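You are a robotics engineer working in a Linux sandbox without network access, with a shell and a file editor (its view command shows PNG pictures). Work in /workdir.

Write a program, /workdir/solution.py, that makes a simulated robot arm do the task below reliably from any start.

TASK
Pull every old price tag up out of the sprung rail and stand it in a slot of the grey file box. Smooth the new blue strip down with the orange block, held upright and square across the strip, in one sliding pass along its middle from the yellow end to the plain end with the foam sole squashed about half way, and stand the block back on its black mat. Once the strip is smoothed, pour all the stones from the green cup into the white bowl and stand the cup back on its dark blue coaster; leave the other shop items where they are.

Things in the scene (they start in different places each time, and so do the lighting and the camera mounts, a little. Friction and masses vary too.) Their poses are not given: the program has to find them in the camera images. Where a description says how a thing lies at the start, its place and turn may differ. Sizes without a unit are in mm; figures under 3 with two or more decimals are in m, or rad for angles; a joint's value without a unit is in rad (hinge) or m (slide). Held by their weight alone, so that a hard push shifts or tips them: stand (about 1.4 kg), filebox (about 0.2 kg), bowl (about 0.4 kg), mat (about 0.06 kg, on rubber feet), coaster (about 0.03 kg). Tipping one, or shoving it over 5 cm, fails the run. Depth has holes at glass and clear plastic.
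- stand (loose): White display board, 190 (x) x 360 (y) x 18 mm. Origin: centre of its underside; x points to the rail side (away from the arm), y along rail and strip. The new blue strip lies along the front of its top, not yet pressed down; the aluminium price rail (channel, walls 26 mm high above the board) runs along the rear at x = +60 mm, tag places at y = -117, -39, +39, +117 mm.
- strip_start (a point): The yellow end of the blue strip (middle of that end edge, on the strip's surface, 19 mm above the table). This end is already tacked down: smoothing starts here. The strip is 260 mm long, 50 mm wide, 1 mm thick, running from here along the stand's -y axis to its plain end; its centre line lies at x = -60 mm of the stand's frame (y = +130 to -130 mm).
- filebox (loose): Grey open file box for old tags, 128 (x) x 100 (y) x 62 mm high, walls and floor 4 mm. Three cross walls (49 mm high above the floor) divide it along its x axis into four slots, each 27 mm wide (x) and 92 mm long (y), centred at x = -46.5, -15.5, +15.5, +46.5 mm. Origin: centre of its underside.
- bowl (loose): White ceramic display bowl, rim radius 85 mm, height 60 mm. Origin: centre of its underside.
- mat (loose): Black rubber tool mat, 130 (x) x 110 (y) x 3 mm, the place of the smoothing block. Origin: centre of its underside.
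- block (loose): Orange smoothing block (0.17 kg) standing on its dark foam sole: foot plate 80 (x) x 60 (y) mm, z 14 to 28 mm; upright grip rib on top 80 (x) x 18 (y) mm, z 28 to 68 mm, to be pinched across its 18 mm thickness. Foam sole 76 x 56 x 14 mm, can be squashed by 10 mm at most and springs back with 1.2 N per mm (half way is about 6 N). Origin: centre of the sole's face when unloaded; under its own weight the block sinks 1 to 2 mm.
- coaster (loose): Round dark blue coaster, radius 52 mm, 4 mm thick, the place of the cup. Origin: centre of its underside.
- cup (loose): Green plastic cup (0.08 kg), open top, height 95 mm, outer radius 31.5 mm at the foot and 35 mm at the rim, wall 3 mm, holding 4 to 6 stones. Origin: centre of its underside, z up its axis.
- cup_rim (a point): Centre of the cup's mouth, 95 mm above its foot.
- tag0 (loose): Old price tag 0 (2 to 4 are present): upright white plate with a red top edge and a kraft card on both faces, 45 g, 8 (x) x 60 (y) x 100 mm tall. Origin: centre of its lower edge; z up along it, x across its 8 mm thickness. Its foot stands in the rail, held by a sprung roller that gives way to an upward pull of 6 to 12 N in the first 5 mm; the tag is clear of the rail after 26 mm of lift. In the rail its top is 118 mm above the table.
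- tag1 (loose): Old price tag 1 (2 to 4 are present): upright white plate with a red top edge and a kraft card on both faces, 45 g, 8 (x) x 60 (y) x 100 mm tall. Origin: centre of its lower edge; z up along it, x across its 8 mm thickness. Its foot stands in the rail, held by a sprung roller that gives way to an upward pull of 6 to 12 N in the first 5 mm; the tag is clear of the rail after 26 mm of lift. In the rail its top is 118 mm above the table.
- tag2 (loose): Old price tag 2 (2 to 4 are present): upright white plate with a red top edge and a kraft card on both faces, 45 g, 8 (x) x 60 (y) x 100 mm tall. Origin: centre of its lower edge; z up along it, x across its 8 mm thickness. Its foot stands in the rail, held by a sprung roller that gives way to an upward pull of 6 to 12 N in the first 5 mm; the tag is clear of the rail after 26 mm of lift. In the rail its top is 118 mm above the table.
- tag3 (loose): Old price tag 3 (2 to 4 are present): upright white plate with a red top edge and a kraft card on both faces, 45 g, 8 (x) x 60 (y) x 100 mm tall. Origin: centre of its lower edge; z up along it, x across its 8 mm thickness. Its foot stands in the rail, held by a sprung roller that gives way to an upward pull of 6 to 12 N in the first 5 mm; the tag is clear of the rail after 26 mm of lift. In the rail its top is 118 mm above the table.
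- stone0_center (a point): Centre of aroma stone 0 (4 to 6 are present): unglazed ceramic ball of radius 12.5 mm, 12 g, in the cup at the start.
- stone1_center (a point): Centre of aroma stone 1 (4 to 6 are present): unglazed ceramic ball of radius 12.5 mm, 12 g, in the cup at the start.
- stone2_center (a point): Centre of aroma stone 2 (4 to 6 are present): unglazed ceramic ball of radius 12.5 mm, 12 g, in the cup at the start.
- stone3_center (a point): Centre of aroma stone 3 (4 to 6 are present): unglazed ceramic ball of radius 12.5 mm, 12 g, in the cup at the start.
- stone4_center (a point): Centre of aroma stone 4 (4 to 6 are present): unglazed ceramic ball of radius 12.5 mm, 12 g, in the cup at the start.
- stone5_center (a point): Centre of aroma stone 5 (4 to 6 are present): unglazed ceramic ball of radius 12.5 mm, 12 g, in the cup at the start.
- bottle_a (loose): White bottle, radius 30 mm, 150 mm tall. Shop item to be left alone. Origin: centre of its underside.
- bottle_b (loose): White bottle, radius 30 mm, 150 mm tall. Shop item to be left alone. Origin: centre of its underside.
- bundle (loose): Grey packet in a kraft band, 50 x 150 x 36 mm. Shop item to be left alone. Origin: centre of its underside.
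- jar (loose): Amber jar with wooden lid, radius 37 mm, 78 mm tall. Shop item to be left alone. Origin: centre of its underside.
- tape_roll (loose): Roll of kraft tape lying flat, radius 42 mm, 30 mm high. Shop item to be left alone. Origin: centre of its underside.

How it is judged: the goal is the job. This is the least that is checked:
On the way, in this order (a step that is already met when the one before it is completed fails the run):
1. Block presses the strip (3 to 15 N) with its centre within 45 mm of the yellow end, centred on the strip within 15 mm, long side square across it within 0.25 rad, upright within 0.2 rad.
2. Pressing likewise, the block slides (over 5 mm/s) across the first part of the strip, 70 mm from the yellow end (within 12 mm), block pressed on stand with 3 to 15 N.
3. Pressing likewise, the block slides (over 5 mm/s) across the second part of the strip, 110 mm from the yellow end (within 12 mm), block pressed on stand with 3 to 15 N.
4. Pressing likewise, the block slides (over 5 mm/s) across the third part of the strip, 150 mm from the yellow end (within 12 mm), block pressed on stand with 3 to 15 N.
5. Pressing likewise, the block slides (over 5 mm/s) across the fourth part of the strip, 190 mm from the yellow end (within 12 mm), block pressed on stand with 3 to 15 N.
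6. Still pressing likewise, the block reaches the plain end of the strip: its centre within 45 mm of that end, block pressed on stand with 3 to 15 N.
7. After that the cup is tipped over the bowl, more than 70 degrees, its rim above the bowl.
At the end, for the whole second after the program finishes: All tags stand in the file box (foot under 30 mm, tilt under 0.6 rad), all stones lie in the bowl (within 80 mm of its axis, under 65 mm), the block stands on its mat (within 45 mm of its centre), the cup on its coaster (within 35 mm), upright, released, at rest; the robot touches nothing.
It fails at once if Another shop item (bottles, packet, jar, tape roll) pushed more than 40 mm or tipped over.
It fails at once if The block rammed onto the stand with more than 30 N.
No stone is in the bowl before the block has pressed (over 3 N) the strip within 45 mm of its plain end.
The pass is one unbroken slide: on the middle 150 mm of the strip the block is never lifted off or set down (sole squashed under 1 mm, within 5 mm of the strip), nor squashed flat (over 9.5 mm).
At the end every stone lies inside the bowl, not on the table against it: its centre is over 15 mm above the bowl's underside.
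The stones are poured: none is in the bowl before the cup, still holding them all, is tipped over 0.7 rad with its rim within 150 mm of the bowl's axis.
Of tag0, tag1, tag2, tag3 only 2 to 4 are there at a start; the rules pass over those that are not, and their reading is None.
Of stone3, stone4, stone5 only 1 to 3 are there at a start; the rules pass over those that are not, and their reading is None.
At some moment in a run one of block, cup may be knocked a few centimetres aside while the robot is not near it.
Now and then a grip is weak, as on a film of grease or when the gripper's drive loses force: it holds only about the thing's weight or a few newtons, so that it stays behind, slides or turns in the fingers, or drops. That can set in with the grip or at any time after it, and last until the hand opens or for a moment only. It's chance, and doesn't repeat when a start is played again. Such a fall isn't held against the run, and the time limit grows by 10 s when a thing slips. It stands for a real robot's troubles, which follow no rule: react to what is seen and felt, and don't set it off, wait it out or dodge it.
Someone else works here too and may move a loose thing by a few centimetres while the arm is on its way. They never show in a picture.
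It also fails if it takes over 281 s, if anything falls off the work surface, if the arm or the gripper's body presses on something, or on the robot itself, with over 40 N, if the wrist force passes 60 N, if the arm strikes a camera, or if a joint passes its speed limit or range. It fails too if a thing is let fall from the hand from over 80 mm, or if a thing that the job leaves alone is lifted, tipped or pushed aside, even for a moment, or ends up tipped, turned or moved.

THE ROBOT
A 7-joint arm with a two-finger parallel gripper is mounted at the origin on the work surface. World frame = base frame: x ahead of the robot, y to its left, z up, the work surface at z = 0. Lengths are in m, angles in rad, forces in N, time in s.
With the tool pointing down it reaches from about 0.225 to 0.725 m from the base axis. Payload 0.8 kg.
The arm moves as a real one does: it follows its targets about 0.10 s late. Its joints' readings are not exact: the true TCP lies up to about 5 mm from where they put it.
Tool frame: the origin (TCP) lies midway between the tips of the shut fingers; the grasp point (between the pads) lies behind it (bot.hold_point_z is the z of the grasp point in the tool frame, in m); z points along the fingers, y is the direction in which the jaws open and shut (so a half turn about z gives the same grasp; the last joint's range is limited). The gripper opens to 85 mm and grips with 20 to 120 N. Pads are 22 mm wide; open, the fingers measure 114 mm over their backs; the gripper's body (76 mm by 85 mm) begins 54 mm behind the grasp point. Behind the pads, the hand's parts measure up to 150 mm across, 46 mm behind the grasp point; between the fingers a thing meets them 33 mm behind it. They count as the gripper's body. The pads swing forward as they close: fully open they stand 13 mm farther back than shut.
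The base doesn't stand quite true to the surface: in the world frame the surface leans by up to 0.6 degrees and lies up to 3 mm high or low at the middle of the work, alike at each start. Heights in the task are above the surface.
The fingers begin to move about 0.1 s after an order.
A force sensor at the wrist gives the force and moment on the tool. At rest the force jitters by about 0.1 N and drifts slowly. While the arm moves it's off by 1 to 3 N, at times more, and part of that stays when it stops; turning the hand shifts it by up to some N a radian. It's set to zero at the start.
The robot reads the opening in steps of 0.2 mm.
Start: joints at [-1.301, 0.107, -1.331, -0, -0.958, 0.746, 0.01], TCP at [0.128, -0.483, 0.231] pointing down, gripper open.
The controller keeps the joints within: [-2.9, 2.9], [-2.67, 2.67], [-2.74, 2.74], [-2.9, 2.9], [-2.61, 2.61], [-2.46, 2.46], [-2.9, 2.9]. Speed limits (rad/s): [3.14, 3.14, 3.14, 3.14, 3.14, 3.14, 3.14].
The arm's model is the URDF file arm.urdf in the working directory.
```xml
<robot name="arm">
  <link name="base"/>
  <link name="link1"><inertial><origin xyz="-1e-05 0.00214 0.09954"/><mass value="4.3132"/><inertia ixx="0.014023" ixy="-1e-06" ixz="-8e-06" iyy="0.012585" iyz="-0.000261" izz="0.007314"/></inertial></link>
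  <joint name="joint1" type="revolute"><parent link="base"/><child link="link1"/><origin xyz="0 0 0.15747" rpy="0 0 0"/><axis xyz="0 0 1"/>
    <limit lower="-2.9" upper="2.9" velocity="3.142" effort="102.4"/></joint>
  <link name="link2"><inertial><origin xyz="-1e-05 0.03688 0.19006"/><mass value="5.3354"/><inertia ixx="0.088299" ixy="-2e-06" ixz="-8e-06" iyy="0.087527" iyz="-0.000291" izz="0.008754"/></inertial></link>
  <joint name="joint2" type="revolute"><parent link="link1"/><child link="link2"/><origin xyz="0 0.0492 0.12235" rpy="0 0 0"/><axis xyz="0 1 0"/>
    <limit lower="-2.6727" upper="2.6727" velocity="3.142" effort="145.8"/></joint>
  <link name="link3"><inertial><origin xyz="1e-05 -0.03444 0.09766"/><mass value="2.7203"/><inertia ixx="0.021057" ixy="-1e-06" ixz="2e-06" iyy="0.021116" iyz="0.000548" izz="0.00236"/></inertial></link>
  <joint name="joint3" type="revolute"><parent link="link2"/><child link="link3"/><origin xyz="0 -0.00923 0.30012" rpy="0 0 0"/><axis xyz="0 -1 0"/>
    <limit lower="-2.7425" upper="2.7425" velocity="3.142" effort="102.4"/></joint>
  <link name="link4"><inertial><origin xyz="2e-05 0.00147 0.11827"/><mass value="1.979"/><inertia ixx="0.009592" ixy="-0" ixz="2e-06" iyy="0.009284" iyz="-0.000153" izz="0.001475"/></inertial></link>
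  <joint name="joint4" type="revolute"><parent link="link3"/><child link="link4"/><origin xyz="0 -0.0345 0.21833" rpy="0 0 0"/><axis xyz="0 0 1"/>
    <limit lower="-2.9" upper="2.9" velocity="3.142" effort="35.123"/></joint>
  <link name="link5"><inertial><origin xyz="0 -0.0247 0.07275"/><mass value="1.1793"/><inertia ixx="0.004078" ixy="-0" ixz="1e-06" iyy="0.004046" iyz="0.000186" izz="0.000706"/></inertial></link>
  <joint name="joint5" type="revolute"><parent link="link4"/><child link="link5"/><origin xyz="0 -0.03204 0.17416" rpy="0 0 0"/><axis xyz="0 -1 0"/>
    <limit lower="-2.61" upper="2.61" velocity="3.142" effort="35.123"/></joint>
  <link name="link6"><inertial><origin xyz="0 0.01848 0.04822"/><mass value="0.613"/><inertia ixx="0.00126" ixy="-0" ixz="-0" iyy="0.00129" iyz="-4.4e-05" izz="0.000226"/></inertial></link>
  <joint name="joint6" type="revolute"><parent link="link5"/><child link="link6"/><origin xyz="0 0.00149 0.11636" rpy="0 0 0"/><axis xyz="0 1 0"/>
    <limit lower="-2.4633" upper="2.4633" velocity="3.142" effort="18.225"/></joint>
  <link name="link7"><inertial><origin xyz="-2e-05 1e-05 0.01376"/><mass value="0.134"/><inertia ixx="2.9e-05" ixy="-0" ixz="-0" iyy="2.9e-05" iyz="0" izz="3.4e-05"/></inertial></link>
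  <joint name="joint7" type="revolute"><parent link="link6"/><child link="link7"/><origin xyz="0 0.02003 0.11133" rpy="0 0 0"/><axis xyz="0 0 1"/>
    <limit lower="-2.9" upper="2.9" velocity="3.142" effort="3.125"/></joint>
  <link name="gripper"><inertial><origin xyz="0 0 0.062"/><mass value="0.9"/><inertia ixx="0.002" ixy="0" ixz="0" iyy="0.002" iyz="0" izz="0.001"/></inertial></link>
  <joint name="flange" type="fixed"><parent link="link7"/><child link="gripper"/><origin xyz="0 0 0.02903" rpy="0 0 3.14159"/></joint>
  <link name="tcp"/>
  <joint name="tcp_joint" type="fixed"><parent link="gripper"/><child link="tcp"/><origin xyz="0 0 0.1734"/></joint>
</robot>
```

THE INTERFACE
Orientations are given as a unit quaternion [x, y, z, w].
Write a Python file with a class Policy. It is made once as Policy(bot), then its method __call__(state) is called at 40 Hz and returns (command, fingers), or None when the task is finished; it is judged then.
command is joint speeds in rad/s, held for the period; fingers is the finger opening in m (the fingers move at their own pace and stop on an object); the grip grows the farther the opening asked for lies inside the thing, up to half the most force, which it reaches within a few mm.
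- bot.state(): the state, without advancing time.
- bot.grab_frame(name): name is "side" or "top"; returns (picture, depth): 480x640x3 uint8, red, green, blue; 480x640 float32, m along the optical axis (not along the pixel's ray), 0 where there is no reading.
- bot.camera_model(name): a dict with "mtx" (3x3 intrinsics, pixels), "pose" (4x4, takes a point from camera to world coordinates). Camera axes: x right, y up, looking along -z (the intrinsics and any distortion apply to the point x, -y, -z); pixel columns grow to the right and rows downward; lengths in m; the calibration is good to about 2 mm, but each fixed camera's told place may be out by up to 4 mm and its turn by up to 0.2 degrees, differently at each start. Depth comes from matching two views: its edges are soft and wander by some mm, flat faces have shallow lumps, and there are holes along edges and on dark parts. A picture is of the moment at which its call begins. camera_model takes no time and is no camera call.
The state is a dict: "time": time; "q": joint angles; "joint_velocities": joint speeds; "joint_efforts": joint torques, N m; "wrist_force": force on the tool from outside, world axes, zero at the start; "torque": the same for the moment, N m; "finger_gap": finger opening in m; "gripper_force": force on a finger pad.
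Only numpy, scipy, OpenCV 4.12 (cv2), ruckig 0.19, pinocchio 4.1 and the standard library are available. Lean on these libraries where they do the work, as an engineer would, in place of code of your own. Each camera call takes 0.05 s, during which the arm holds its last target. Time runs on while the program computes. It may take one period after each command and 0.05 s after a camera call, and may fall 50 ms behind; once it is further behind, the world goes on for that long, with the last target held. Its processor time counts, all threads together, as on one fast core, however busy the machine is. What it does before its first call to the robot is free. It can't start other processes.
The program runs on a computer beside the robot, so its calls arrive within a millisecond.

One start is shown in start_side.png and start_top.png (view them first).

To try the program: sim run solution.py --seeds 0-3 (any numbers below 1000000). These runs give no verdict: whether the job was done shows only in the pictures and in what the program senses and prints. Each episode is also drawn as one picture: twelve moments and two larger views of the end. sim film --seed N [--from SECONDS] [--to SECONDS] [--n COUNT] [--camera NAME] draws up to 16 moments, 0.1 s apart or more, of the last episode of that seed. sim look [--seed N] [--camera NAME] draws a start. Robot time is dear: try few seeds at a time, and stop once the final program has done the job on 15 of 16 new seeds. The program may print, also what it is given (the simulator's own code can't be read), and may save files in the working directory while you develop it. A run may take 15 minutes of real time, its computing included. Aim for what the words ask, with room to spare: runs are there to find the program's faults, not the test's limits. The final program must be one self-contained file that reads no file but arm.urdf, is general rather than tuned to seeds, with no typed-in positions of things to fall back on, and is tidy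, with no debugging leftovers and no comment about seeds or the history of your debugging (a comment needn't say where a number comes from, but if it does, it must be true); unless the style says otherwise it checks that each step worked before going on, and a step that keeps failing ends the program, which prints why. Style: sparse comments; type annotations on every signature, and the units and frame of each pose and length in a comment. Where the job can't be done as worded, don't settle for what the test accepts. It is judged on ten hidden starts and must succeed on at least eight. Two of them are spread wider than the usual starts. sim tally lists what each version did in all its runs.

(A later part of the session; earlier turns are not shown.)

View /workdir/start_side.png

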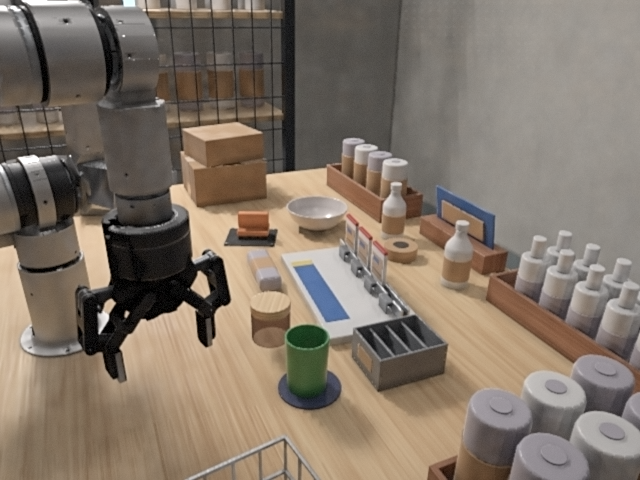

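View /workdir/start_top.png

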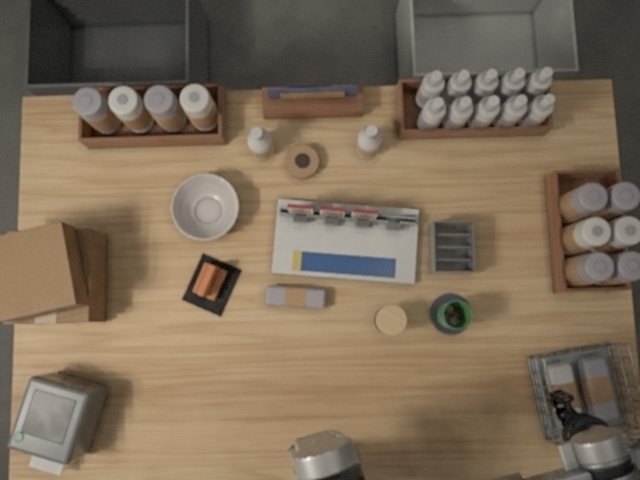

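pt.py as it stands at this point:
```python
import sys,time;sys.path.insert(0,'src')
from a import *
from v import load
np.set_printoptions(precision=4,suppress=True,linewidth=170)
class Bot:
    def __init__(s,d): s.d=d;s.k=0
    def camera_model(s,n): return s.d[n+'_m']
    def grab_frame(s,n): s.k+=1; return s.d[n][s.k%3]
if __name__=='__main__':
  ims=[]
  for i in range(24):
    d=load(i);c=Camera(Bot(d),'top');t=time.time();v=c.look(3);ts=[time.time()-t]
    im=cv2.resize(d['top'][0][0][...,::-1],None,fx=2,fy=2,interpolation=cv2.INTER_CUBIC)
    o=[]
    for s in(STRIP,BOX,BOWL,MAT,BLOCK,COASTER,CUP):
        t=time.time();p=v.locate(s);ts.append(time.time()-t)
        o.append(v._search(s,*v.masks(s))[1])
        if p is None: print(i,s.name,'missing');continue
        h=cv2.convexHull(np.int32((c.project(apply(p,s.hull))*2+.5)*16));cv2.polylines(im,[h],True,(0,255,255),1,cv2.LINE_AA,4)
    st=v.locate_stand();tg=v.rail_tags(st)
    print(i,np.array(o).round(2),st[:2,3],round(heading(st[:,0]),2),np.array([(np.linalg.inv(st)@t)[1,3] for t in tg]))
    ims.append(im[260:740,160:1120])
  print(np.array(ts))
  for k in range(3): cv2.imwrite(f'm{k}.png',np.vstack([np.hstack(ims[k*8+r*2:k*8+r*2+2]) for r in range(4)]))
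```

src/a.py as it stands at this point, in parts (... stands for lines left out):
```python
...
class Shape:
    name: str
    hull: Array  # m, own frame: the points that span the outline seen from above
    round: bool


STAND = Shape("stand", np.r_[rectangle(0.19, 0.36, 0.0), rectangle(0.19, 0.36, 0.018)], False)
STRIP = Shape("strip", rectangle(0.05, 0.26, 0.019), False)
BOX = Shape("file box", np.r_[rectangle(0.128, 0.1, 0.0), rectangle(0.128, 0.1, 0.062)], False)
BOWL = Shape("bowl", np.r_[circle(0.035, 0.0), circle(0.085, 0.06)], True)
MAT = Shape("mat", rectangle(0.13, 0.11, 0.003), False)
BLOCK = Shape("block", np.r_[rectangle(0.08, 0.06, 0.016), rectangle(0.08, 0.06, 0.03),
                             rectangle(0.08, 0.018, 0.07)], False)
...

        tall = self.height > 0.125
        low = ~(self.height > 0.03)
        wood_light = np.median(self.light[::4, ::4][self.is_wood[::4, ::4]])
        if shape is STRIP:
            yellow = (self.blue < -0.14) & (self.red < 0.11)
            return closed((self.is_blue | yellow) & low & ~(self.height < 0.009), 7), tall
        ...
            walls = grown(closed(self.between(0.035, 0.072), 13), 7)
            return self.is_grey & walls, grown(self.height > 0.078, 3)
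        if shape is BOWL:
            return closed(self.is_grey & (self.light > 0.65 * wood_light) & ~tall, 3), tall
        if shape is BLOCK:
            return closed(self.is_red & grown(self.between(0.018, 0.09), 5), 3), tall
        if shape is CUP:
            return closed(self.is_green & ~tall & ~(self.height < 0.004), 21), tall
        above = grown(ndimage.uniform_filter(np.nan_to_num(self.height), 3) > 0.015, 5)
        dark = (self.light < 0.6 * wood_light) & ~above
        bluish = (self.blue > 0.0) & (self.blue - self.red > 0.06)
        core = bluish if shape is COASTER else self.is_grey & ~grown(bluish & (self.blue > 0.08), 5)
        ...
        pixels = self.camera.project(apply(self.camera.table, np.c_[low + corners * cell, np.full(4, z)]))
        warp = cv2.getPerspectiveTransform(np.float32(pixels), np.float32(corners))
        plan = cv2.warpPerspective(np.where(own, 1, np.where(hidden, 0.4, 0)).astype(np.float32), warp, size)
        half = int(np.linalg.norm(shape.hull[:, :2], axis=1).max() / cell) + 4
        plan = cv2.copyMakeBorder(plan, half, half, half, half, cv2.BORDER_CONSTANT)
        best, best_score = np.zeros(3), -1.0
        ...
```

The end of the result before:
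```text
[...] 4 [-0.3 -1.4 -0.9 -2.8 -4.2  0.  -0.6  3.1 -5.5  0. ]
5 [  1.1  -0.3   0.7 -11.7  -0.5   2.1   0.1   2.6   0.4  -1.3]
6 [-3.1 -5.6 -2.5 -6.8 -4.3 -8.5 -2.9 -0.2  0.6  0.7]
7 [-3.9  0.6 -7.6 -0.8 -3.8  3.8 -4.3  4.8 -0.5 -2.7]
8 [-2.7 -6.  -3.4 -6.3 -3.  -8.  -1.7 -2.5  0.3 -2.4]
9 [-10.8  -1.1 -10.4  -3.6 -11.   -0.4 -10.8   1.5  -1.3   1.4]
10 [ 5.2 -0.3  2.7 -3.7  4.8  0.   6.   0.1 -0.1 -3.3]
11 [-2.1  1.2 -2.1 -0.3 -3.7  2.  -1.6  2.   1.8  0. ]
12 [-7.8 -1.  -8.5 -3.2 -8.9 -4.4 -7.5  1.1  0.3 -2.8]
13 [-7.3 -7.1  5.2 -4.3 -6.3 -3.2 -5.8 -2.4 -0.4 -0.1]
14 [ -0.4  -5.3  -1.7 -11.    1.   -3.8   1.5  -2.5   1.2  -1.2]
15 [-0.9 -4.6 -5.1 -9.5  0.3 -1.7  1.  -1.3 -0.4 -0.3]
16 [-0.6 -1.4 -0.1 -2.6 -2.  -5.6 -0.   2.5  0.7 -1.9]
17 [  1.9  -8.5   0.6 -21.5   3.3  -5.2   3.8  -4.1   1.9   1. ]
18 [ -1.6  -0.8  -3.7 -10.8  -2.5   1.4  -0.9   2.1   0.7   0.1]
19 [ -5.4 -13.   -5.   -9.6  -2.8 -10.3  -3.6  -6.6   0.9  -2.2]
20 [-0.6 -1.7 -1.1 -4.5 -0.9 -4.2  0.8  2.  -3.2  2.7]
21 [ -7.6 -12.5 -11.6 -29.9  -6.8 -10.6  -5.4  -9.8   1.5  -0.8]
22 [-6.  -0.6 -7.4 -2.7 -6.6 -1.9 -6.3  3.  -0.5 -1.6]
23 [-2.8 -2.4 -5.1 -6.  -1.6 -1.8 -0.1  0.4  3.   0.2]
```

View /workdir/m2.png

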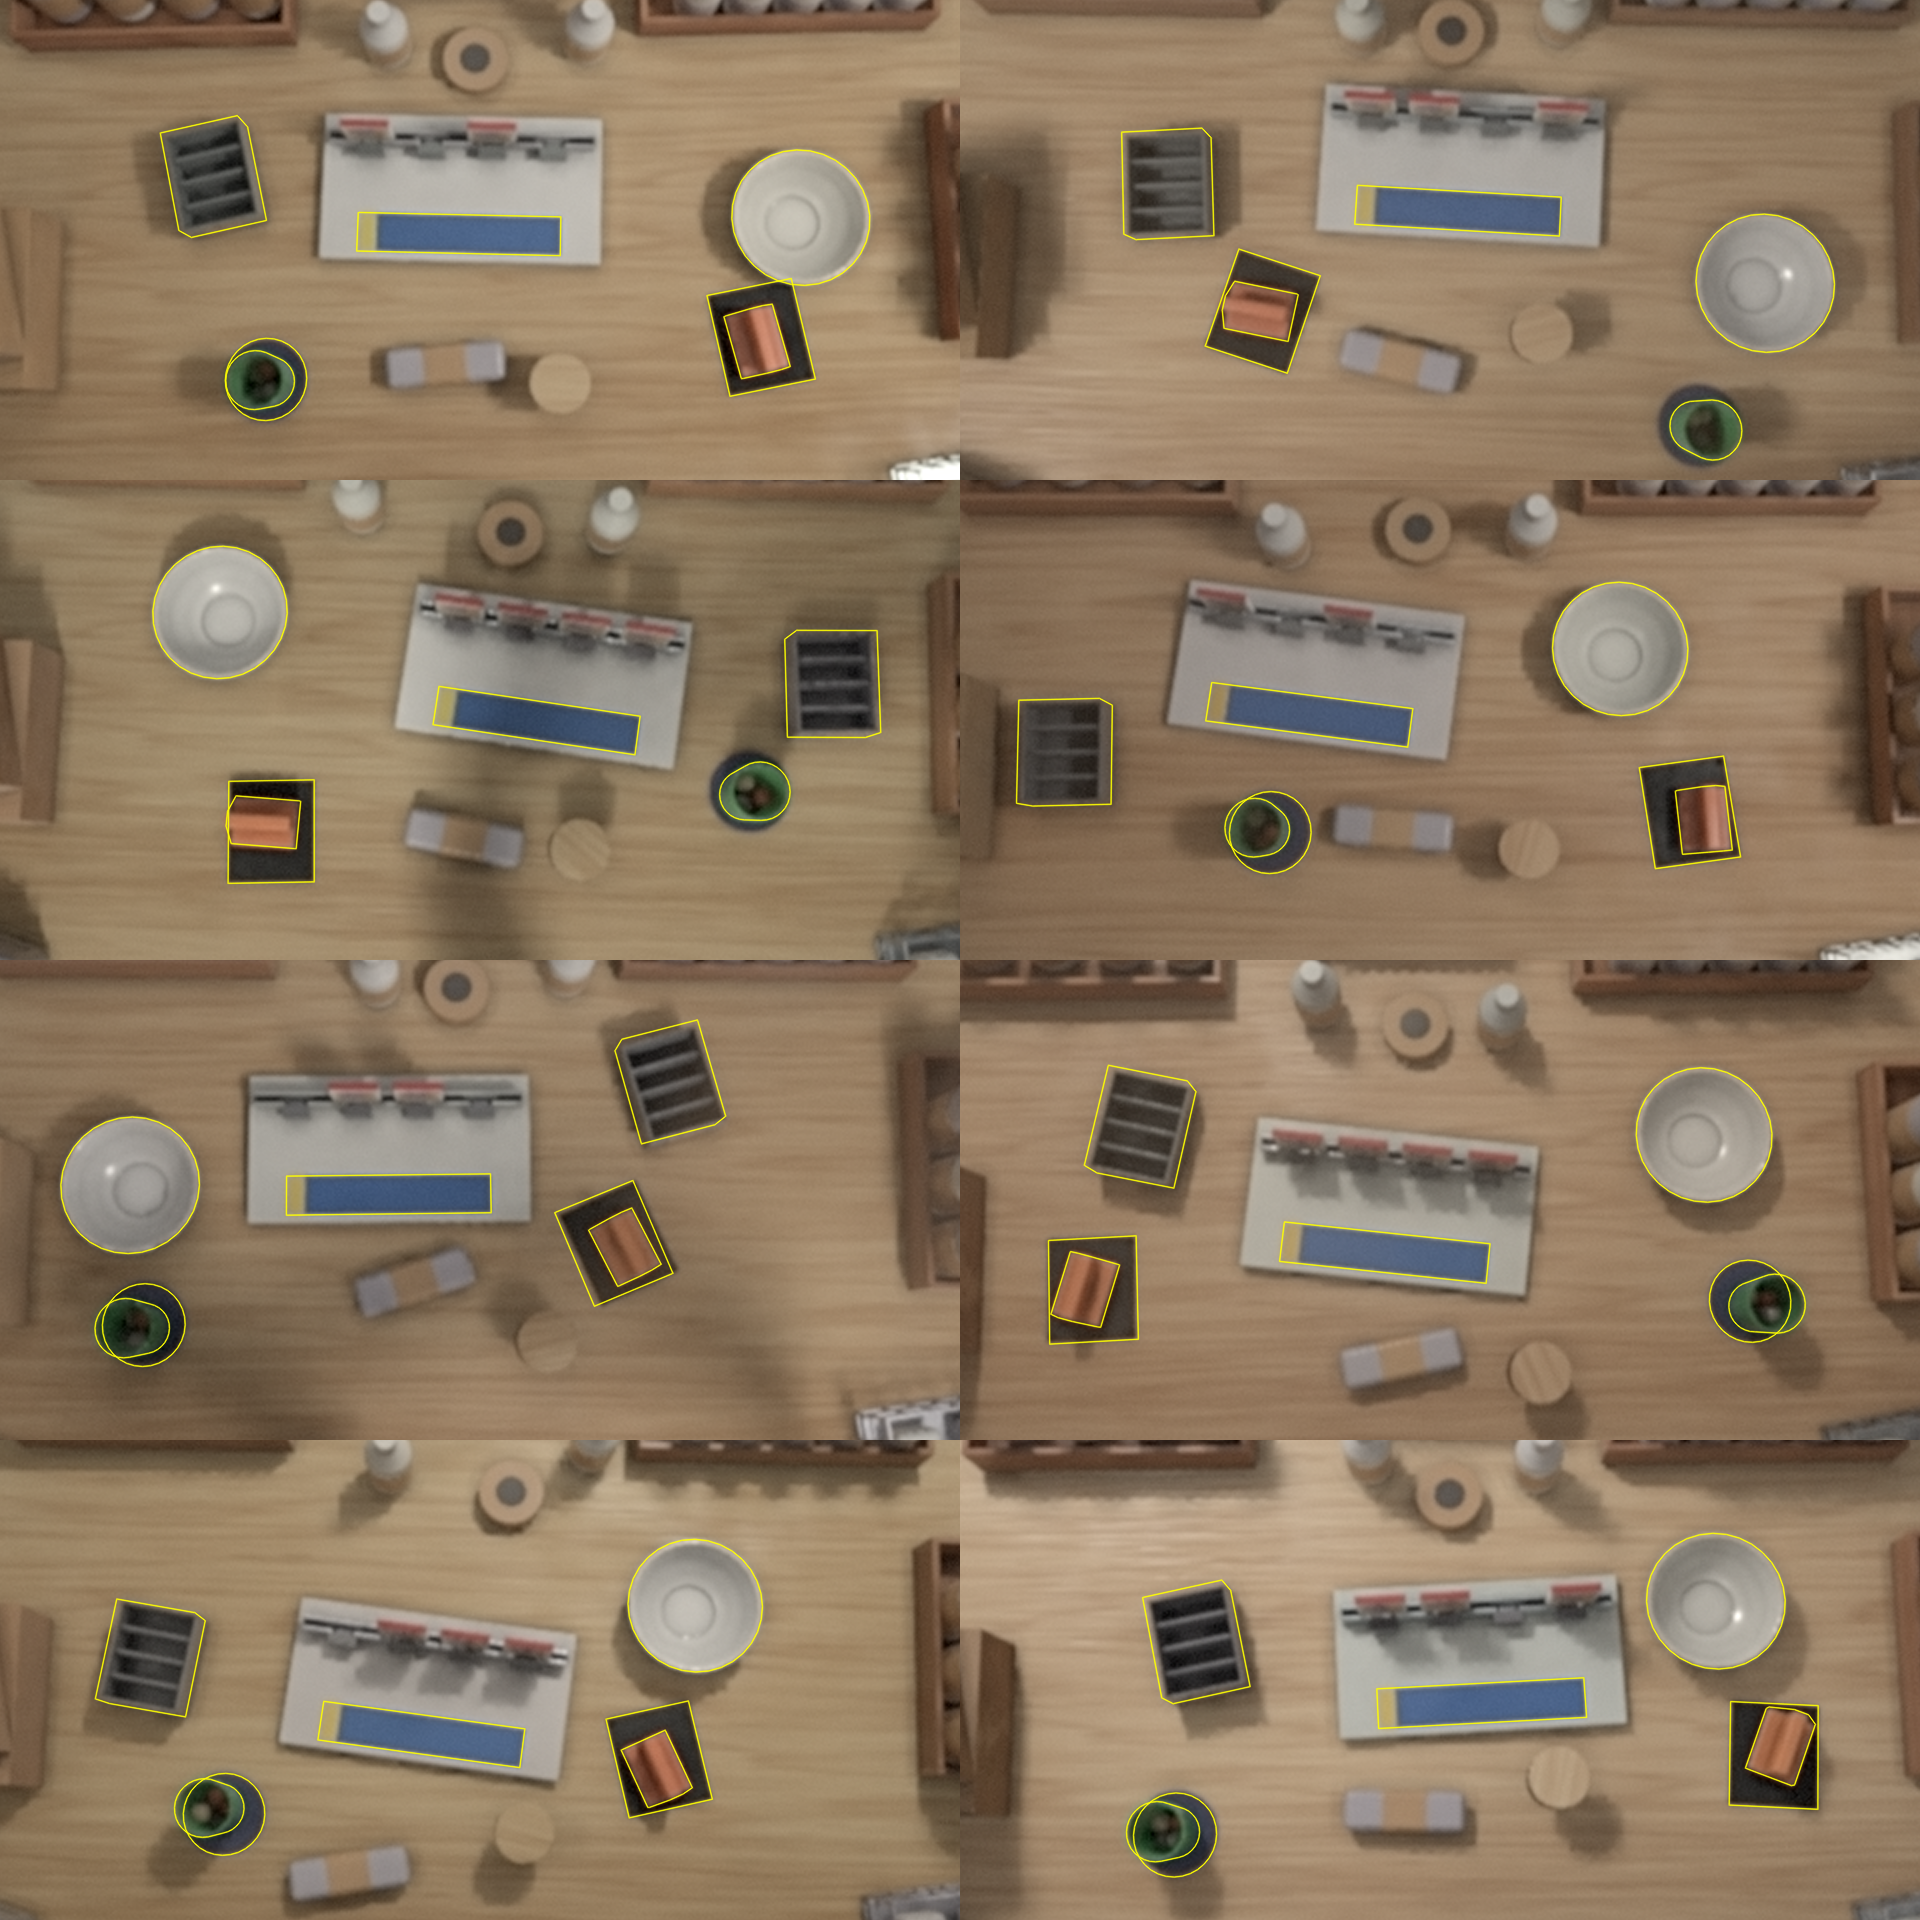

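```bash
cd /workdir; python3 - <<'E'
s=open('src/a.py').read()
def R(a,b):
    global s
    assert a in s,a
    s=s.replace(a,b)
R("        wood_light = np.median(self.light[::4, ::4][self.is_wood[::4, ::4]])\n","""        wood = self.is_wood.astype(np.float32)
        wood_light = cv2.blur(self.light * wood, (51, 51)) / (cv2.blur(wood, (51, 51)) + 1e-3)
""")
R("(self.light > 0.65 * wood_light)","(self.light > 0.65 * np.median(self.light[self.in_reach][::16]))")
R("(self.light < 0.6 * wood_light)","(self.light < 0.68 * wood_light)")
open('src/a.py','w').write(s)
E
python3 pt.py | grep -v '\[0.[6-9]'
cat > src/b.py <<'E'

    def has_moved(self, before: View, shape: Shape, pose: Array) -> bool:
        """Whether the shape has left the pose (m, world) it had in the earlier view."""
        foot = np.r_[shape.hull, shape.hull * [1, 1, 0]]
        region = np.zeros(self.depth.shape, np.uint8)
        cv2.fillConvexPoly(region, cv2.convexHull(np.int32(self.camera.project(apply(pose, foot)))), 1)
        was_on_it = (cv2.dilate(region, np.ones((7, 7), np.uint8)) > 0) & before.valid & ~before.is_wood
        was_on_it &= before.height < shape.hull[:, 2].max() + 0.008
        was_on_it &= np.linalg.norm(before.points[..., :2] - pose[:2, 3], axis=2) < shape.reach + 0.01
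        bare = self.is_wood & (self.height < 0.01) & (self.red - self.blue > before.red - before.blue + 0.1)
        uncovered = was_on_it & (bare | (self.depth > before.depth + 0.02))
        uncovered = cv2.morphologyEx(uncovered.astype(np.uint8), cv2.MORPH_OPEN, np.ones((2, 2), np.uint8))
        return int(uncovered.sum()) > 30


class Relief:
    """Highest point (m, world z) seen in each cell of the workspace."""

    def __init__(self) -> None:
        self.grid = Grid(0.01)
        self.top = np.zeros(self.grid.shape, np.float32)

    def update(self, view: View, arm_pixels: Array) -> None:
        points = view.points[view.valid & ~arm_pixels & (view.height < 0.4)]
        seen = np.full(self.grid.shape, -np.inf, np.float32)
        np.maximum.at(seen, self.grid.index(points), points[:, 2])
        self.top = np.where(np.isfinite(seen), np.maximum(seen, 0), self.top)

    def floor(self, radius: float, spare: Optional[Array] = None) -> Array:
        """Lowest z (m) for the centre of a ball in each cell, leaving out the cup at the pose spare."""
        top = self.top.copy()
        if spare is not None:
            row, col = self.grid.index(spare[:3, 3])
            cv2.circle(top, (int(col), int(row)), 5, 0.0, -1)
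        half = int(radius / self.grid.cell)
        squares = np.sum((np.mgrid[-half:half + 1, -half:half + 1] * self.grid.cell) ** 2, axis=0)
        return ndimage.grey_dilation(top, footprint=squares <= radius ** 2,
                                     structure=np.sqrt(np.maximum(radius ** 2 - squares, 0)))

    def highest(self, points: Array, radius: float) -> float:
        """Highest z (m) within radius of any of the points (m, world)."""
        near = np.zeros(self.grid.shape, np.uint8)
        for row, col in zip(*self.grid.index(points)):
            cv2.circle(near, (int(col), int(row)), int(np.ceil(radius / self.grid.cell)), 1, -1)
        return float(self.top[near > 0].max())


# ---------------------------------------------------------------- arm

class Arm:
    LIMITS = np.array([2.75, 2.0, 2.55, 2.6, 2.0, 2.0, 2.75])  # rad, kept clear of stops and of itself
    REST = np.array([0.0, 0.3, -1.5, 0.0, -0.8, 0.7, 0.0])  # rad
    REST_PULL = np.array([0.0, 0.3, 0.5, 0.5, 1.0, 1.0, 0.0])
    # m, tool frame: centres of the balls that cover the hand, by radius
    HAND = {0.022: np.array([[0, y, z] for y, z in ((0.05, -0.03), (0.056, -0.065), (0.045, -0.095))
                             for y in (y, -y)]),
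            0.05: np.array([[0, 0, z] for z in (-0.11, -0.15, -0.19, -0.24)])}
    LINK_RADIUS = 0.07  # m

    def __init__(self) -> None:
        self.model = pin.buildModelFromUrdf("arm.urdf")
        self.data = self.model.createData()
        self.frame = self.model.getFrameId("tcp")
        self.bias = np.zeros(3)  # m, world: the TCP as the top camera sees it, less the joints' reading

    def tcp(self, q: Array) -> Array:
        """TCP pose (m, world)."""
        pin.framesForwardKinematics(self.model, self.data, q)
        pose = self.data.oMf[self.frame].homogeneous
        pose[:3, 3] += self.bias
        return pose

    def solve(self, pose: Array, q: Array, rounds: int, relax: float) -> tuple[Array, bool]:
        """Joints near q for a TCP pose (m, world), eased towards the rest posture, and if they reach it."""
        for step in range(rounds + 3):
            now = self.tcp(q)
            error = np.concatenate([pose[:3, 3] - now[:3, 3], 0.3 * pin.log3(pose[:3, :3] @ now[:3, :3].T)])
            size = np.linalg.norm(error)
            if step >= rounds and size < 2e-5:
                break
            jac = pin.computeFrameJacobian(self.model, self.data, q, self.frame, pin.LOCAL_WORLD_ALIGNED)
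            jac[3:] *= 0.3
            ease = relax * self.REST_PULL * (self.REST - q) * (step < rounds)
            error *= min(1.0, 0.1 / max(size, 1e-9))
            q = q + ease + jac.T @ np.linalg.solve(jac @ jac.T + 2e-5 * np.eye(6), error - jac @ ease)
        return q, bool(size < 5e-4 and np.all(np.abs(q) < self.LIMITS) and q[2] < -0.25)

    def posture(self, pose: Array) -> Optional[Array]:
        """Joints for a TCP pose (m, world) found afresh from the rest posture; None if out of reach."""
        q = self.REST.copy()
        q[0] = heading(pose[:3, 3] - 0.3 * pose[:3, 2])
        q[6] = heading((self.tcp(q)[:3, :3].T @ pose[:3, :3])[:, 0])
        q, reached = self.solve(pose, q, 12, 0.4)
        return q if reached else None

    def track(self, path: Path, q: Array, samples: int) -> Optional[Array]:
        """Joints at even shares along a path that starts at q; None if the arm cannot follow it."""
        joints = [q]
        for share in np.linspace(0, 1, samples + 1)[1:]:
            pose = path(share)
            stride = np.linalg.norm(pin.log6(np.linalg.inv(self.tcp(q)) @ pose).vector * [1, 1, 1, 0.3, 0.3, 0.3])
            q, reached = self.solve(pose, q, 2, min(0.4, 6 * stride))
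            if not reached or np.abs(q - joints[-1]).max() > 0.5:
                return None
            joints.append(q)
        return np.array(joints)

    def balls(self, q: Array) -> dict[float, Array]:
        """Centres (m, world) of balls that cover the hand and the links, by radius."""
        tcp = self.tcp(q)
        joints = np.array([self.data.oMi[i].translation for i in range(2, 7)])
        links = np.linspace(joints[:-1], joints[1:], 5).reshape(-1, 3)
        return {self.LINK_RADIUS: links, **{radius: apply(tcp, at) for radius, at in self.HAND.items()}}

    def pixels(self, q: Array, camera: Camera) -> Array:
        """Mask of the pixels that the arm may cover."""
        mask = np.zeros(camera.rays.shape[:2], np.uint8)
        for radius, centres in self.balls(q).items():
            depths = (centres - camera.pose[:3, 3]) @ camera.pose[:3, 2]
            for (col, row), depth in zip(camera.project(centres), depths):
                cv2.circle(mask, (int(col), int(row)), int((radius + 0.012) * camera.mtx[0, 0] / depth), 1, -1)
        return mask > 0


def straight(start: Array, goal: Array) -> Path:
    """Straight line between two poses (m, world)."""
    spin = pin.log3(goal[:3, :3] @ start[:3, :3].T)

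    def path(share: float) -> Array:
        pose = start + share * (goal - start)
        pose[:3, :3] = pin.exp3(share * spin) @ start[:3, :3]
        return pose
    return path


def swing(start: Array, goal: Array, long_way: bool) -> Path:
    """Path round the base between two poses (m, world); the hand turns about the vertical either way."""
    first, last = heading(start[:3, 3]), heading(goal[:3, 3])
    start, goal = turn("z", -first) @ start, turn("z", -last) @ goal
    quat = Rotation.from_matrix(goal[:3, :3] @ start[:3, :3].T).as_quat()
    yaw = wrap(2 * np.arctan2(quat[2], quat[3]))
    yaw -= 2 * np.pi * np.sign(yaw) * long_way
    unturned = goal.copy()
    unturned[:3, :3] = turn("z", -yaw)[:3, :3] @ goal[:3, :3]
    line = straight(start, unturned)

    def path(share: float) -> Array:
        pose = line(share)
        pose[:3, :3] = turn("z", share * yaw)[:3, :3] @ pose[:3, :3]
        return turn("z", first + share * (last - first)) @ pose
    return path


def extent(path: Path) -> tuple[float, float]:
    """Length (m) and rotation (rad) of a path, at the rate of its fastest part."""
    poses = [path(share) for share in np.linspace(0, 1, 9)]
    pairs = list(zip(poses, poses[1:]))
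    return (8 * max(np.linalg.norm(b[:3, 3] - a[:3, 3]) for a, b in pairs),
            8 * max(np.linalg.norm(pin.log3(b[:3, :3] @ a[:3, :3].T)) for a, b in pairs))


def timing(speed: float, acceleration: float) -> Iterator[float]:
    """Shares of the way from 0 to 1, one per period, within a speed and an acceleration (shares/s, /s^2)."""
    request, trajectory = ruckig.InputParameter(1), ruckig.Trajectory(1)
    request.current_position, request.target_position = [0.0], [1.0]
    request.max_velocity, request.max_acceleration = [speed], [acceleration]
    request.max_jerk = [8 * acceleration]
    ruckig.Ruckig(1).calculate(request, trajectory)
    for tick in range(1, int(trajectory.duration / DT) + 2):
        yield trajectory.at_time(min(tick * DT, trajectory.duration))[0][0]


class Dropped(Exception):
    """The thing in the hand is gone."""


class Robot:
    """Motion, touch and sight; its Steps methods yield one command per period."""

    def __init__(self, bot: Any) -> None:
        self.arm, self.relief = Arm(), Relief()
        self.state = bot.state()
        self.q = np.array(self.state["q"])  # rad: the joints' target
        self.fingers = 0.085  # m: the opening asked for
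        self.held: Optional[float] = None  # m: the opening on the thing in the hand
        self.top, self.side = Camera(bot, "top"), Camera(bot, "side")

    @property
    def pose(self) -> Array:
        """Target TCP pose (m, world)."""
        return self.arm.tcp(self.q)

    @property
    def actual(self) -> Array:
        """Measured TCP pose (m, world)."""
        return self.arm.tcp(np.array(self.state["q"]))

    @property
    def force(self) -> Array:
        """N, world axes."""
        return np.array(self.state["wrist_force"])

    @property
    def gap(self) -> float:
        """Finger opening (m)."""
        return float(self.state["finger_gap"])

    def tick(self, q: Array) -> Steps:
        speeds = (q - self.q) / DT
        speeds /= max(1.0, np.abs(speeds).max() / 2.4)
        self.q = self.q + speeds * DT
        yield speeds, self.fingers
        if self.held is not None and self.gap < 0.5 * self.held:
            self.held = None
            raise Dropped

    def step_to(self, pose: Array) -> Steps:
        """One period's move to a nearby pose (m, world)."""
        yield from self.tick(self.arm.solve(pose, self.q, 1, 0.0)[0])

    def wait(self, seconds: float) -> Steps:
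        for _ in range(round(seconds / DT)):
            yield from self.tick(self.q)

    def feel(self, seconds: float = 0.2) -> Steps:
        """Mean wrist force (N, world axes) with the arm at rest."""
        forces = []
        for _ in range(round(seconds / DT)):
            yield from self.tick(self.q)
            forces.append(self.force)
        return np.mean(forces, axis=0)

    def plan(self, path: Path, q: Array) -> Optional[Array]:
        length, angle = extent(path)
        return self.arm.track(path, q, int(max(3, length / 0.02, angle / 0.08)))

    def follow(self, path: Path, speed: float = 0.4, spin: float = 1.4, push: float = 1.0,
               stop: Optional[Callable[[], bool]] = None) -> Steps:
        """Follow a path within speed (m/s), spin (rad/s) and push (m/s^2); True if stop ended it early."""
        length, angle = extent(path)
        if length < 1e-4 and angle < 1e-3:
            return False
        joints = self.plan(path, self.q)
        if joints is None:
            raise Failure("the arm cannot follow the path it needs")
        spline = CubicSpline(np.linspace(0, 1, len(joints)), joints)
        swept = np.abs(np.diff(joints, axis=0)).max() * (len(joints) - 1)  # rad
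        for share in timing(1 / max(length / speed, angle / spin, swept / 1.8),
                            1 / max(length / push, swept / (4 * push))):
            yield from self.tick(spline(share))
            if stop is not None and stop():
                yield from self.tick(np.array(self.state["q"]))
                return True
        return False

    def line(self, goal: Array, speed: float = 0.3, stop: Optional[Callable[[], bool]] = None) -> Steps:
        """Straight move to a pose (m, world) at speed (m/s); True if stop ended it early."""
        return (yield from self.follow(straight(self.pose, goal), speed, stop=stop))

    def touch(self, goal: Array, speed: float, limit: float) -> Steps:
        """Straight move to a pose (m, world) that ends if resisted with limit (N); True if it was."""
        yield from self.wait(0.1)
        way = goal[:3, 3] - self.pose[:3, 3]
        way /= np.linalg.norm(way) + 1e-9
        zero = yield from self.feel(0.1)

        def resisted() -> bool:
            return (zero - self.force) @ way > limit or np.linalg.norm(self.force - zero) > limit + 6

        if (yield from self.line(goal, speed, resisted)):
            return True
        yield from self.wait(0.2)
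        return resisted()

    def rise(self, z: float, speed: float = 0.3) -> Steps:
        """Go straight up until the TCP is at least at z (m, world)."""
        yield from self.line(shift(z=max(0.0, z - self.pose[2, 3])) @ self.pose, speed)

    def route(self, start: Array, goal: Array, q: Array) -> Optional[tuple[Path, Array]]:
        """A swing between two poses (m, world) that the arm can follow from q, and its joints."""
        for long_way in (False, True):
            path = swing(start, goal, long_way)
            joints = self.plan(path, q)
            if joints is not None:
                return path, joints
        return None

    def travel(self, goal: Array, hang: float = 0.0, speed: float = 0.45) -> Steps:
        """Go over everything to a pose (m, world), with a load that reaches hang (m) below the TCP."""
        way = swing(self.pose, goal, False)
        points = np.array([way(share)[:3, 3] for share in np.linspace(0, 1, 30)])
        level = max(self.relief.highest(points, 0.055) + hang + 0.03, self.relief.highest(points, 0.1) - 0.01)
        yield from self.rise(level)
        over = shift(z=max(0.0, level - goal[2, 3])) @ goal
        found = self.route(self.pose, over, self.q)
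        if found is None:
            raise Failure("no route to the next place")
        yield from self.follow(found[0], speed)
        yield from self.line(goal)

    def easiest(self, poses: Sequence[Array]) -> Array:
        """The pose (m, world) that takes the least joint travel, among those in reach."""
        options = [(np.abs(q - self.q).sum(), i) for i, pose in enumerate(poses)
                   if (q := self.arm.posture(pose)) is not None]
        if not options:
            raise Failure("a place is out of reach")
        return poses[min(options)[1]]

    def open(self, opening: float) -> Steps:
        """Let go, to an opening (m)."""
        self.held, self.fingers = None, opening
        for _ in range(40):
            yield from self.tick(self.q)
            if abs(self.gap - opening) < 0.002:
                break

    def grip(self, width: float) -> Steps:
        """Close on a thing of this width (m); True if the fingers stopped on it."""
        self.fingers = 0.0
        gaps = []
        while len(gaps) < 10 or (gaps[-6] - gaps[-1] > 0.0003 and len(gaps) < 80):
            yield from self.tick(self.q)
            gaps.append(self.gap)
        self.held = self.gap if abs(self.gap - width) < 0.003 + 0.05 * width else None
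        return self.held is not None

    def hides(self, q: Array, points: Array) -> bool:
        """Whether the arm at q would hide any of the points (m, world) from the top camera."""
        cols, rows = np.clip(self.top.project(points), 0, [639, 479]).astype(int).T
        return bool(self.arm.pixels(q, self.top)[rows, cols].any())

    def uncover(self, points: Array, hang: float) -> Steps:
        """Move until the top camera sees the points (m, world), with a load hang (m) below the TCP."""
        if not self.hides(self.q, points):
            return
        now = self.pose
        bearing, reach = heading(now[:3, 3]), float(np.linalg.norm(now[:2, 3]))
        poses = [turn("z", angle) @ shift(x=radius - reach) @ turn("z", -bearing) @ now
                 for angle in np.linspace(-1.2, 1.2, 13) for radius in (0.3, 0.42, 0.54)]
        for pose in sorted(poses, key=lambda pose: apart(pose, now)):
            q = self.arm.posture(shift(z=0.03) @ pose)
            if q is not None and not self.hides(q, points):
                yield from self.travel(pose, hang)
                if not self.hides(self.q, points):
                    return

    def look(self) -> Steps:
        """A view from the top camera, once the arm has come to rest."""
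        yield from self.wait(0.15)
        view = self.top.look(3)
        self.relief.update(view, self.arm.pixels(self.q, self.top))
        return view
E
cat > src/c.py <<'E'


# ---------------------------------------------------------------- the job

DOWN = turn("x", np.pi)  # the tool pointing down, its jaws along y
HALF_TURN = turn("z", np.pi)
TAG_GRIP = 0.068  # m from a tag's foot up to the TCP
BLOCK_GRIP = 0.035  # m from the block's sole up to the TCP
PRESS, FOAM = 6.0, 1200.0  # N, N/m
POUR_TILT = 1.92  # rad


@dataclass
class Sighting:
    shape: Shape
    pose: Array  # m, world
    views: tuple[View, View]  # top, side


def cup_grasp(lean: float, flip: float) -> Array:
    """TCP pose (m, cup frame) that comes in along the cup's x axis, lean (rad) off the vertical."""
    return shift(z=CUP_HEIGHT - 0.019) @ turn("y", np.pi - lean) @ turn("z", flip) @ shift(z=0.019)


def pouring(bowl: Array, bearing: float, twist: float, tilt: float) -> Array:
    """Cup pose (m, world) tipped by tilt towards bearing, its lip low over the bowl (angles in rad)."""
    foot_drop = CUP_HEIGHT * (np.cos(tilt) + np.hypot(np.cos(tilt), 0.1)) / 2  # m below the lip
    lip = bowl @ turn("z", bearing) @ shift(x=-0.022, z=BOWL_HEIGHT + 0.014 + foot_drop)
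    return lip @ turn("y", tilt) @ shift(x=-CUP_RADIUS, z=-CUP_HEIGHT) @ turn("z", twist)


class Job:
    def __init__(self, robot: Robot) -> None:
        self.robot = robot
        self.known: dict[str, Array] = {}  # m, world: where each thing was last seen
        self.slots_used = 0
        self.box_axis = np.array([1.0, 0.0, 0.0])  # world: the way in which the slots are filled

    def run(self) -> Steps:
        view = yield from self.robot.look()
        for shape in (STAND, BOX, BOWL, BLOCK, CUP):
            self.spot(view, shape)
        yield from self.file_tags()
        yield from self.smooth_strip()
        yield from self.pour_stones()

    def spot(self, view: View, shape: Shape) -> Optional[Array]:
        """Pose (m, world) of the shape in the view, which is also remembered."""
        pose = view.locate_stand() if shape is STAND else view.locate(shape)
        if pose is not None:
            self.known[shape.name] = pose
        return pose

    def find(self, shape: Shape, hang: float = 0.0) -> Steps:
        """A fresh Sighting, the arm making way with a load that reaches hang (m) below the TCP."""
        for margin in (0.0, 0.04, 0.08):  # m
            if shape.name in self.known:
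                around = np.r_[shape.hull, shape.hull * (1 + margin / shape.reach), np.zeros((1, 3))]
                yield from self.robot.uncover(apply(self.known[shape.name], around), hang)
            view = yield from self.robot.look()
            pose = self.spot(view, shape)
            if pose is not None and not self.robot.hides(self.robot.q, apply(pose, shape.hull)):
                return Sighting(shape, pose, (view, self.robot.side.look(2)))
        raise Failure(f"cannot see the {shape.name}")

    def moved(self, seen: Sighting) -> Steps:
        """Whether the thing has been moved since it was sighted."""
        yield from self.robot.wait(0.1)
        return any(old.camera.look(2).has_moved(old, seen.shape, seen.pose) for old in seen.views)

    # ---- tags

    def file_tags(self) -> Steps:
        robot = self.robot
        for _ in range(12):
            stand = yield from self.find(STAND)
            tags = stand.views[0].rail_tags(stand.pose)
            if not tags:
                return
            try:
                tag = min(tags, key=lambda tag: apart(tag, self.known[BOX.name]))
                if (yield from self.pull_tag(stand, tag)):
                    yield from self.file_tag()
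            except Dropped:
                print("dropped tag", robot.state["time"])
                yield from robot.open(0.03)
                yield from robot.rise(0.16)
        raise Failure("the tags will not come out of the rail")

    def pull_tag(self, stand: Sighting, tag: Array) -> Steps:
        """Pull the tag at this pose (m, world) clear of the rail; False if it has to be tried again."""
        robot = self.robot
        grasp = tag @ shift(z=TAG_GRIP) @ turn("z", np.pi / 2) @ DOWN
        grasp = robot.easiest([grasp, grasp @ HALF_TURN])
        robot.fingers = 0.036
        yield from robot.travel(grasp @ shift(z=-0.05))
        if (yield from self.moved(stand)):
            return False
        if (yield from robot.touch(grasp, 0.08, 6.0)) or (yield from self.moved(stand)):
            yield from robot.line(grasp @ shift(z=-0.06))
            return False
        yield from self.centre_on_tag()
        if not (yield from robot.grip(0.008)):
            yield from robot.open(0.036)
            yield from robot.line(grasp @ shift(z=-0.06))
            return False
        start = robot.pose
        yield from robot.line(start @ shift(z=-0.015), 0.025)
        yield from robot.line(start @ shift(z=-0.045), 0.08)
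        return True

    def centre_on_tag(self) -> Steps:
        """Close slowly, giving way along the jaws; the distance given is the camera's error there."""
        robot = self.robot
        zero = yield from robot.feel()
        start, given = robot.pose, 0.0  # m along the jaws
        for tick in range(60):
            robot.fingers = max(0.0075, 0.03 - 0.025 * DT * tick)
            push = (robot.force - zero) @ start[:3, 1]
            given += np.clip(0.004 * (push - np.clip(push, -0.3, 0.3)), -0.02, 0.02) * DT
            yield from robot.step_to(start @ shift(y=given))
        robot.arm.bias -= given * start[:3, 1]
        print("given", given * start[:3, 1], robot.arm.bias)

    def file_tag(self) -> Steps:
        robot = self.robot
        for _ in range(5):
            box = yield from self.find(BOX, TAG_GRIP)
            frame = box.pose if box.pose[:3, 0] @ self.box_axis > 0 else box.pose @ HALF_TURN
            self.box_axis = frame[:3, 0]
            seat = frame @ shift(x=SLOTS[self.slots_used], z=BOX_FLOOR + TAG_GRIP) @ turn("z", np.pi / 2) @ DOWN
            seat = robot.easiest([seat, seat @ HALF_TURN])
            yield from robot.travel(seat @ shift(z=-0.09), TAG_GRIP)
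            if (yield from self.moved(box)):
                continue
            yield from robot.touch(seat @ shift(z=-0.015), 0.05, 3.0)
            yield from robot.touch(seat @ shift(z=0.01), 0.015, 2.0)
            print("seat", (np.linalg.inv(seat) @ robot.actual)[:3, 3])
            yield from robot.line(robot.pose @ shift(z=-0.001))
            yield from robot.open(0.014)
            yield from robot.line(shift(*(-0.012 * self.box_axis)) @ robot.pose, 0.04)
            yield from robot.line(robot.pose @ shift(z=-0.06), 0.12)
            self.slots_used += 1
            return
        raise Failure("a tag will not go into the file box")

    # ---- strip

    def smooth_strip(self) -> Steps:
        robot = self.robot
        self.known[MAT.name] = self.known[BLOCK.name]
        for _ in range(4):
            if (yield from self.take_block()):
                break
        yield from self.make_pass()
        yield from self.return_block()

    def take_block(self) -> Steps:
        robot = self.robot
        block = yield from self.find(BLOCK)
        grasp = block.pose @ shift(z=BLOCK_GRIP) @ DOWN
        grasp = min([grasp, grasp @ HALF_TURN], key=lambda pose: pose[:3, 0] @ self.known[STAND.name][:3, 0])
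        robot.fingers = 0.05
        yield from robot.travel(grasp @ shift(z=-0.055))
        if (yield from self.moved(block)):
            return False
        if (yield from robot.touch(grasp, 0.06, 5.0)):
            print("block touch", (np.linalg.inv(grasp) @ robot.actual)[:3, 3])
        if not (yield from robot.grip(0.018)):
            yield from robot.open(0.05)
            yield from robot.line(grasp @ shift(z=-0.06))
            return False
        yield from robot.line(robot.pose @ shift(z=-0.02), 0.08)
        return True

    def make_pass(self) -> Steps:
        robot = self.robot
        for _ in range(4):
            stand = yield from self.find(STAND, BLOCK_GRIP)
            start = stand.pose @ shift(STRIP_X, STRIP_HALF - 0.012, STRIP_Z + BLOCK_GRIP) @ DOWN
            start = robot.easiest([start, start @ HALF_TURN])
            yield from robot.travel(start @ shift(z=-0.02), BLOCK_GRIP)
            if not (yield from self.moved(stand)):
                break
        yield from robot.wait(0.2)
        zero = yield from robot.feel(0.3)
        normal = stand.pose[:3, 2]
        yield from robot.line(start @ shift(z=0.025), 0.015, lambda: (robot.force - zero) @ normal > PRESS - 1.5)
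        for _ in range(3):
            yield from robot.wait(0.2)
            press = ((yield from robot.feel()) - zero) @ normal
            yield from robot.line(robot.pose @ shift(z=(PRESS - press) / FOAM))
        print("press", press, (np.linalg.inv(start) @ robot.actual)[:3, 3], robot.state["time"], zero)
        way = -(2 * STRIP_HALF - 0.018) * stand.pose[:3, 1]
        yield from robot.follow(straight(robot.pose, shift(*way) @ robot.pose), 0.05, push=0.2)
        yield from robot.wait(0.2)
        end = yield from robot.feel()
        yield from robot.line(robot.pose @ shift(z=-0.025), 0.05)
        yield from robot.wait(0.2)
        print("end", end - zero, (yield from robot.feel()) - zero, robot.state["time"])

    def return_block(self) -> Steps:
        robot = self.robot
        for _ in range(4):
            mat = yield from self.find(MAT, BLOCK_GRIP)
            seat = mat.pose @ shift(z=MAT_TOP + BLOCK_GRIP) @ DOWN
            seat = robot.easiest([seat, seat @ HALF_TURN])
            yield from robot.travel(seat @ shift(z=-0.025), BLOCK_GRIP)
            if not (yield from self.moved(mat)):
                break
        yield from robot.touch(seat @ shift(z=0.015), 0.02, 2.0)
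        print("mat", (np.linalg.inv(seat) @ robot.actual)[:3, 3])
        yield from robot.open(0.045)
        left = robot.actual
        yield from robot.line(robot.pose @ shift(z=-0.07))
        block = yield from self.find(BLOCK)
        print("block left", (np.linalg.inv(left) @ block.pose)[:3, 3], left[:3, 1])

    # ---- stones

    def clearance(self, floors: dict[float, Array], joints: Sequence[Array]) -> float:
        """Least height (m) of the hand and links over the scene, at these joints."""
        index = self.robot.relief.grid.index
        return min(float(np.min(centres[:, 2] - floors[radius][index(centres)]))
                   for q in joints for radius, centres in self.robot.arm.balls(q).items())

    def floors(self, spare: Optional[Array]) -> dict[float, Array]:
        return {radius: self.robot.relief.floor(radius, spare) for radius in (Arm.LINK_RADIUS, *Arm.HAND)}

    def strain(self, floors: dict[float, Array], poses: Sequence[Array]) -> float:
        """How hard the TCP poses (m, world) are to take up; infinite if out of reach or too tight."""
        joints = []
        for pose in poses:
            joints.append(self.robot.arm.posture(pose))
            if joints[-1] is None:
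                return np.inf
        room = self.clearance(floors, joints)
        if room < 0.004:
            return np.inf
        bend = np.max((np.abs(joints) / Arm.LIMITS)[:, 3:], axis=0)
        stretch = max(0.0, np.max(np.array(joints)[:, 2]) + 0.9)
        return float(np.sum(bend ** 4) + 2 * stretch + 40 * max(0.0, 0.025 - room))

    def pour_stones(self) -> Steps:
        robot = self.robot
        self.known[COASTER.name] = self.known[CUP.name]
        for _ in range(4):
            cup = yield from self.find(CUP)
            floors = self.floors(cup.pose)
            options = []
            for bearing, flip in itertools.product(np.arange(16) * np.pi / 8, (0.0, np.pi)):
                grasp = cup.pose @ turn("z", bearing) @ cup_grasp(0.96, flip)
                options.append((self.strain(floors, [grasp, grasp @ shift(z=-0.07)]), bearing, flip))
            print(np.round(sorted(options)[:5], 2))
            _, bearing, flip = min(options)
            in_cup = cup_grasp(0.96, flip)
            grasp = cup.pose @ turn("z", bearing) @ in_cup
            robot.fingers = 0.085
            yield from robot.travel(grasp @ shift(z=-0.08), 0.02)
            if (yield from self.moved(cup)):
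                continue
            if (yield from robot.touch(grasp, 0.06, 4.0)):
                print("cup touch", (np.linalg.inv(grasp) @ robot.actual)[:3, 3])
            if (yield from robot.grip(0.068)):
                break
            print("gap", robot.gap)
            yield from robot.open(0.085)
            yield from robot.line(grasp @ shift(z=-0.08))
        print("cup gap", robot.gap, robot.state["gripper_force"])
        yield from robot.rise(robot.pose[2, 3] + 0.03, 0.08)
        bowl = yield from self.find(BOWL, 0.075)
        floors = self.floors(cup.pose)
        options = []
        for bearing, twist in itertools.product(np.arange(16) * np.pi / 8, (-0.5, 0.0, 0.5)):
            poses = [pouring(bowl.pose, bearing, twist, tilt) @ in_cup for tilt in (POUR_TILT, 0.0, 1.0)]
            options.append((self.strain(floors, poses), bearing, twist))
        print(np.round(sorted(options)[:5], 2))
        _, bearing, twist = min(options)

        def tipping(first: float, last: float) -> Path:
            return lambda share: pouring(bowl.pose, bearing, twist, first + share * (last - first)) @ in_cup

        yield from robot.travel(tipping(0, 1)(0), 0.075, 0.3)
        yield from robot.follow(tipping(0.0, 1.0), spin=0.8)
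        print("bowl moved", (yield from self.moved(bowl)))
        yield from robot.follow(tipping(1.0, POUR_TILT), spin=0.3)
        yield from robot.wait(1.0)
        yield from robot.look()
        robot.side.look(2)
        yield from robot.follow(tipping(POUR_TILT, 0.0), spin=1.0)
        coaster = yield from self.find(COASTER, 0.075)
        floors = self.floors(None)
        seats = [coaster.pose @ shift(z=COASTER_TOP) @ turn("z", bearing) @ in_cup for bearing in np.arange(16) * np.pi / 8]
        seat = min(seats, key=lambda seat: self.strain(floors, [seat, seat @ shift(z=-0.07)]))
        yield from robot.travel(shift(z=0.02) @ seat, 0.075)
        print("coaster moved", (yield from self.moved(coaster)))
        yield from robot.touch(shift(z=-0.015) @ seat, 0.015, 2.0)
        print("coaster", robot.actual[:3, 3] - seat[:3, 3])
        yield from robot.open(0.085)
        yield from robot.line(robot.pose @ shift(z=-0.07), 0.12)
        yield from robot.rise(0.2)
        yield from self.find(CUP)


class Policy:
    def __init__(self, bot: Any) -> None:
        self.robot = Robot(bot)
        self.steps = Job(self.robot).run()

    def __call__(self, state: dict[str, Any]) -> Optional[Command]:
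        self.robot.state = state
        try:
            return next(self.steps)
        except StopIteration:
            return None
        except Failure as failure:
            print(f"Stopped: {failure}.")
            return None
E
python3 - <<'E'
s=open('/workdir/src/a.py').read()
s=s.replace("""    round: bool

""","""    round: bool

    @property
    def reach(self) -> float:
        \"\"\"Greatest horizontal distance (m) from its origin.\"\"\"
        return float(np.linalg.norm(self.hull[:, :2], axis=1).max())

""").replace("int(np.linalg.norm(shape.hull[:, :2], axis=1).max() / cell)","int(shape.reach / cell)")
s=s.replace('BLOCK_GRIP','BLOCK_GRIP').replace("shift(z=","shift(z=")
open('/workdir/src/a.py','w').write(s)
E
cat > src/dev.py <<'E'


import pickle, time as _t, traceback, os
np.set_printoptions(precision=4, suppress=True, linewidth=170)
_P = Policy
class _Bot:
    def __init__(s, bot): s.b = bot; s.frames = []
    def state(s): return s.b.state()
    def camera_model(s, n): return s.b.camera_model(n)
    def grab_frame(s, n):
        f = s.b.grab_frame(n); st = s.b.state(); s.frames.append((st['time'], n, st['q'], f)); return f
class Policy(_P):
    def __init__(s, bot):
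        s.b = _Bot(bot); s.log = []; s.t0 = _t.time(); super().__init__(s.b)
    def __call__(s, st):
        try: r = super().__call__(st)
        except Exception:
            traceback.print_exc(); print(traceback.format_exc()); r = None
        g = s.steps; names = []
        while g is not None and getattr(g, 'gi_frame', None) is not None:
            names.append(g.gi_code.co_name); g = g.gi_yieldfrom
        s.log.append((st, s.robot.q.copy(), s.robot.fingers, s.robot.arm.bias.copy(), names))
        if r is None:
            pickle.dump(dict(log=s.log, frames=s.b.frames, top_m=s.b.camera_model('top'), side_m=s.b.camera_model('side')), open(f'logs/{s.t0:.0f}_{os.getpid()}.pk', 'wb'))
            print('log', f'{s.t0:.0f}_{os.getpid()}')
        return r
E
mkdir -p logs; cat > mk.sh <<'E'
cat src/a.py src/b.py src/c.py > solution.py; cat solution.py src/dev.py > dev.py
E
sh mk.sh; df -h . | tail -1; time sim run dev.py --seeds 0
```

```text
11 mat missing
15 mat missing
15 coaster missing
17 coaster missing
[0.0093 0.0233 0.0227 0.0203 0.03   0.0214 0.0179 0.0136]
/dev/vda        252G  2.7G   79G   4% /
seed 0: ran (11.16 s, 0.31 s of it while the program computed)
  peaks (forces smoothed over 0.04 s; joint_speed as a share of its limit): {'wrist_N': 7.09, 'joint_speed': 0.23}
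  printed:
    given [-0.004   0.0006 -0.    ] [ 0.004  -0.0006  0.    ]
    Stopped: the arm cannot follow the path it needs.
    log 1799224519_7938
seed 0 drawn, picture: /workdir/pics/film_26_0.png
1 run

real	0m29.140s
user	0m0.032s
sys	0m0.009s
```

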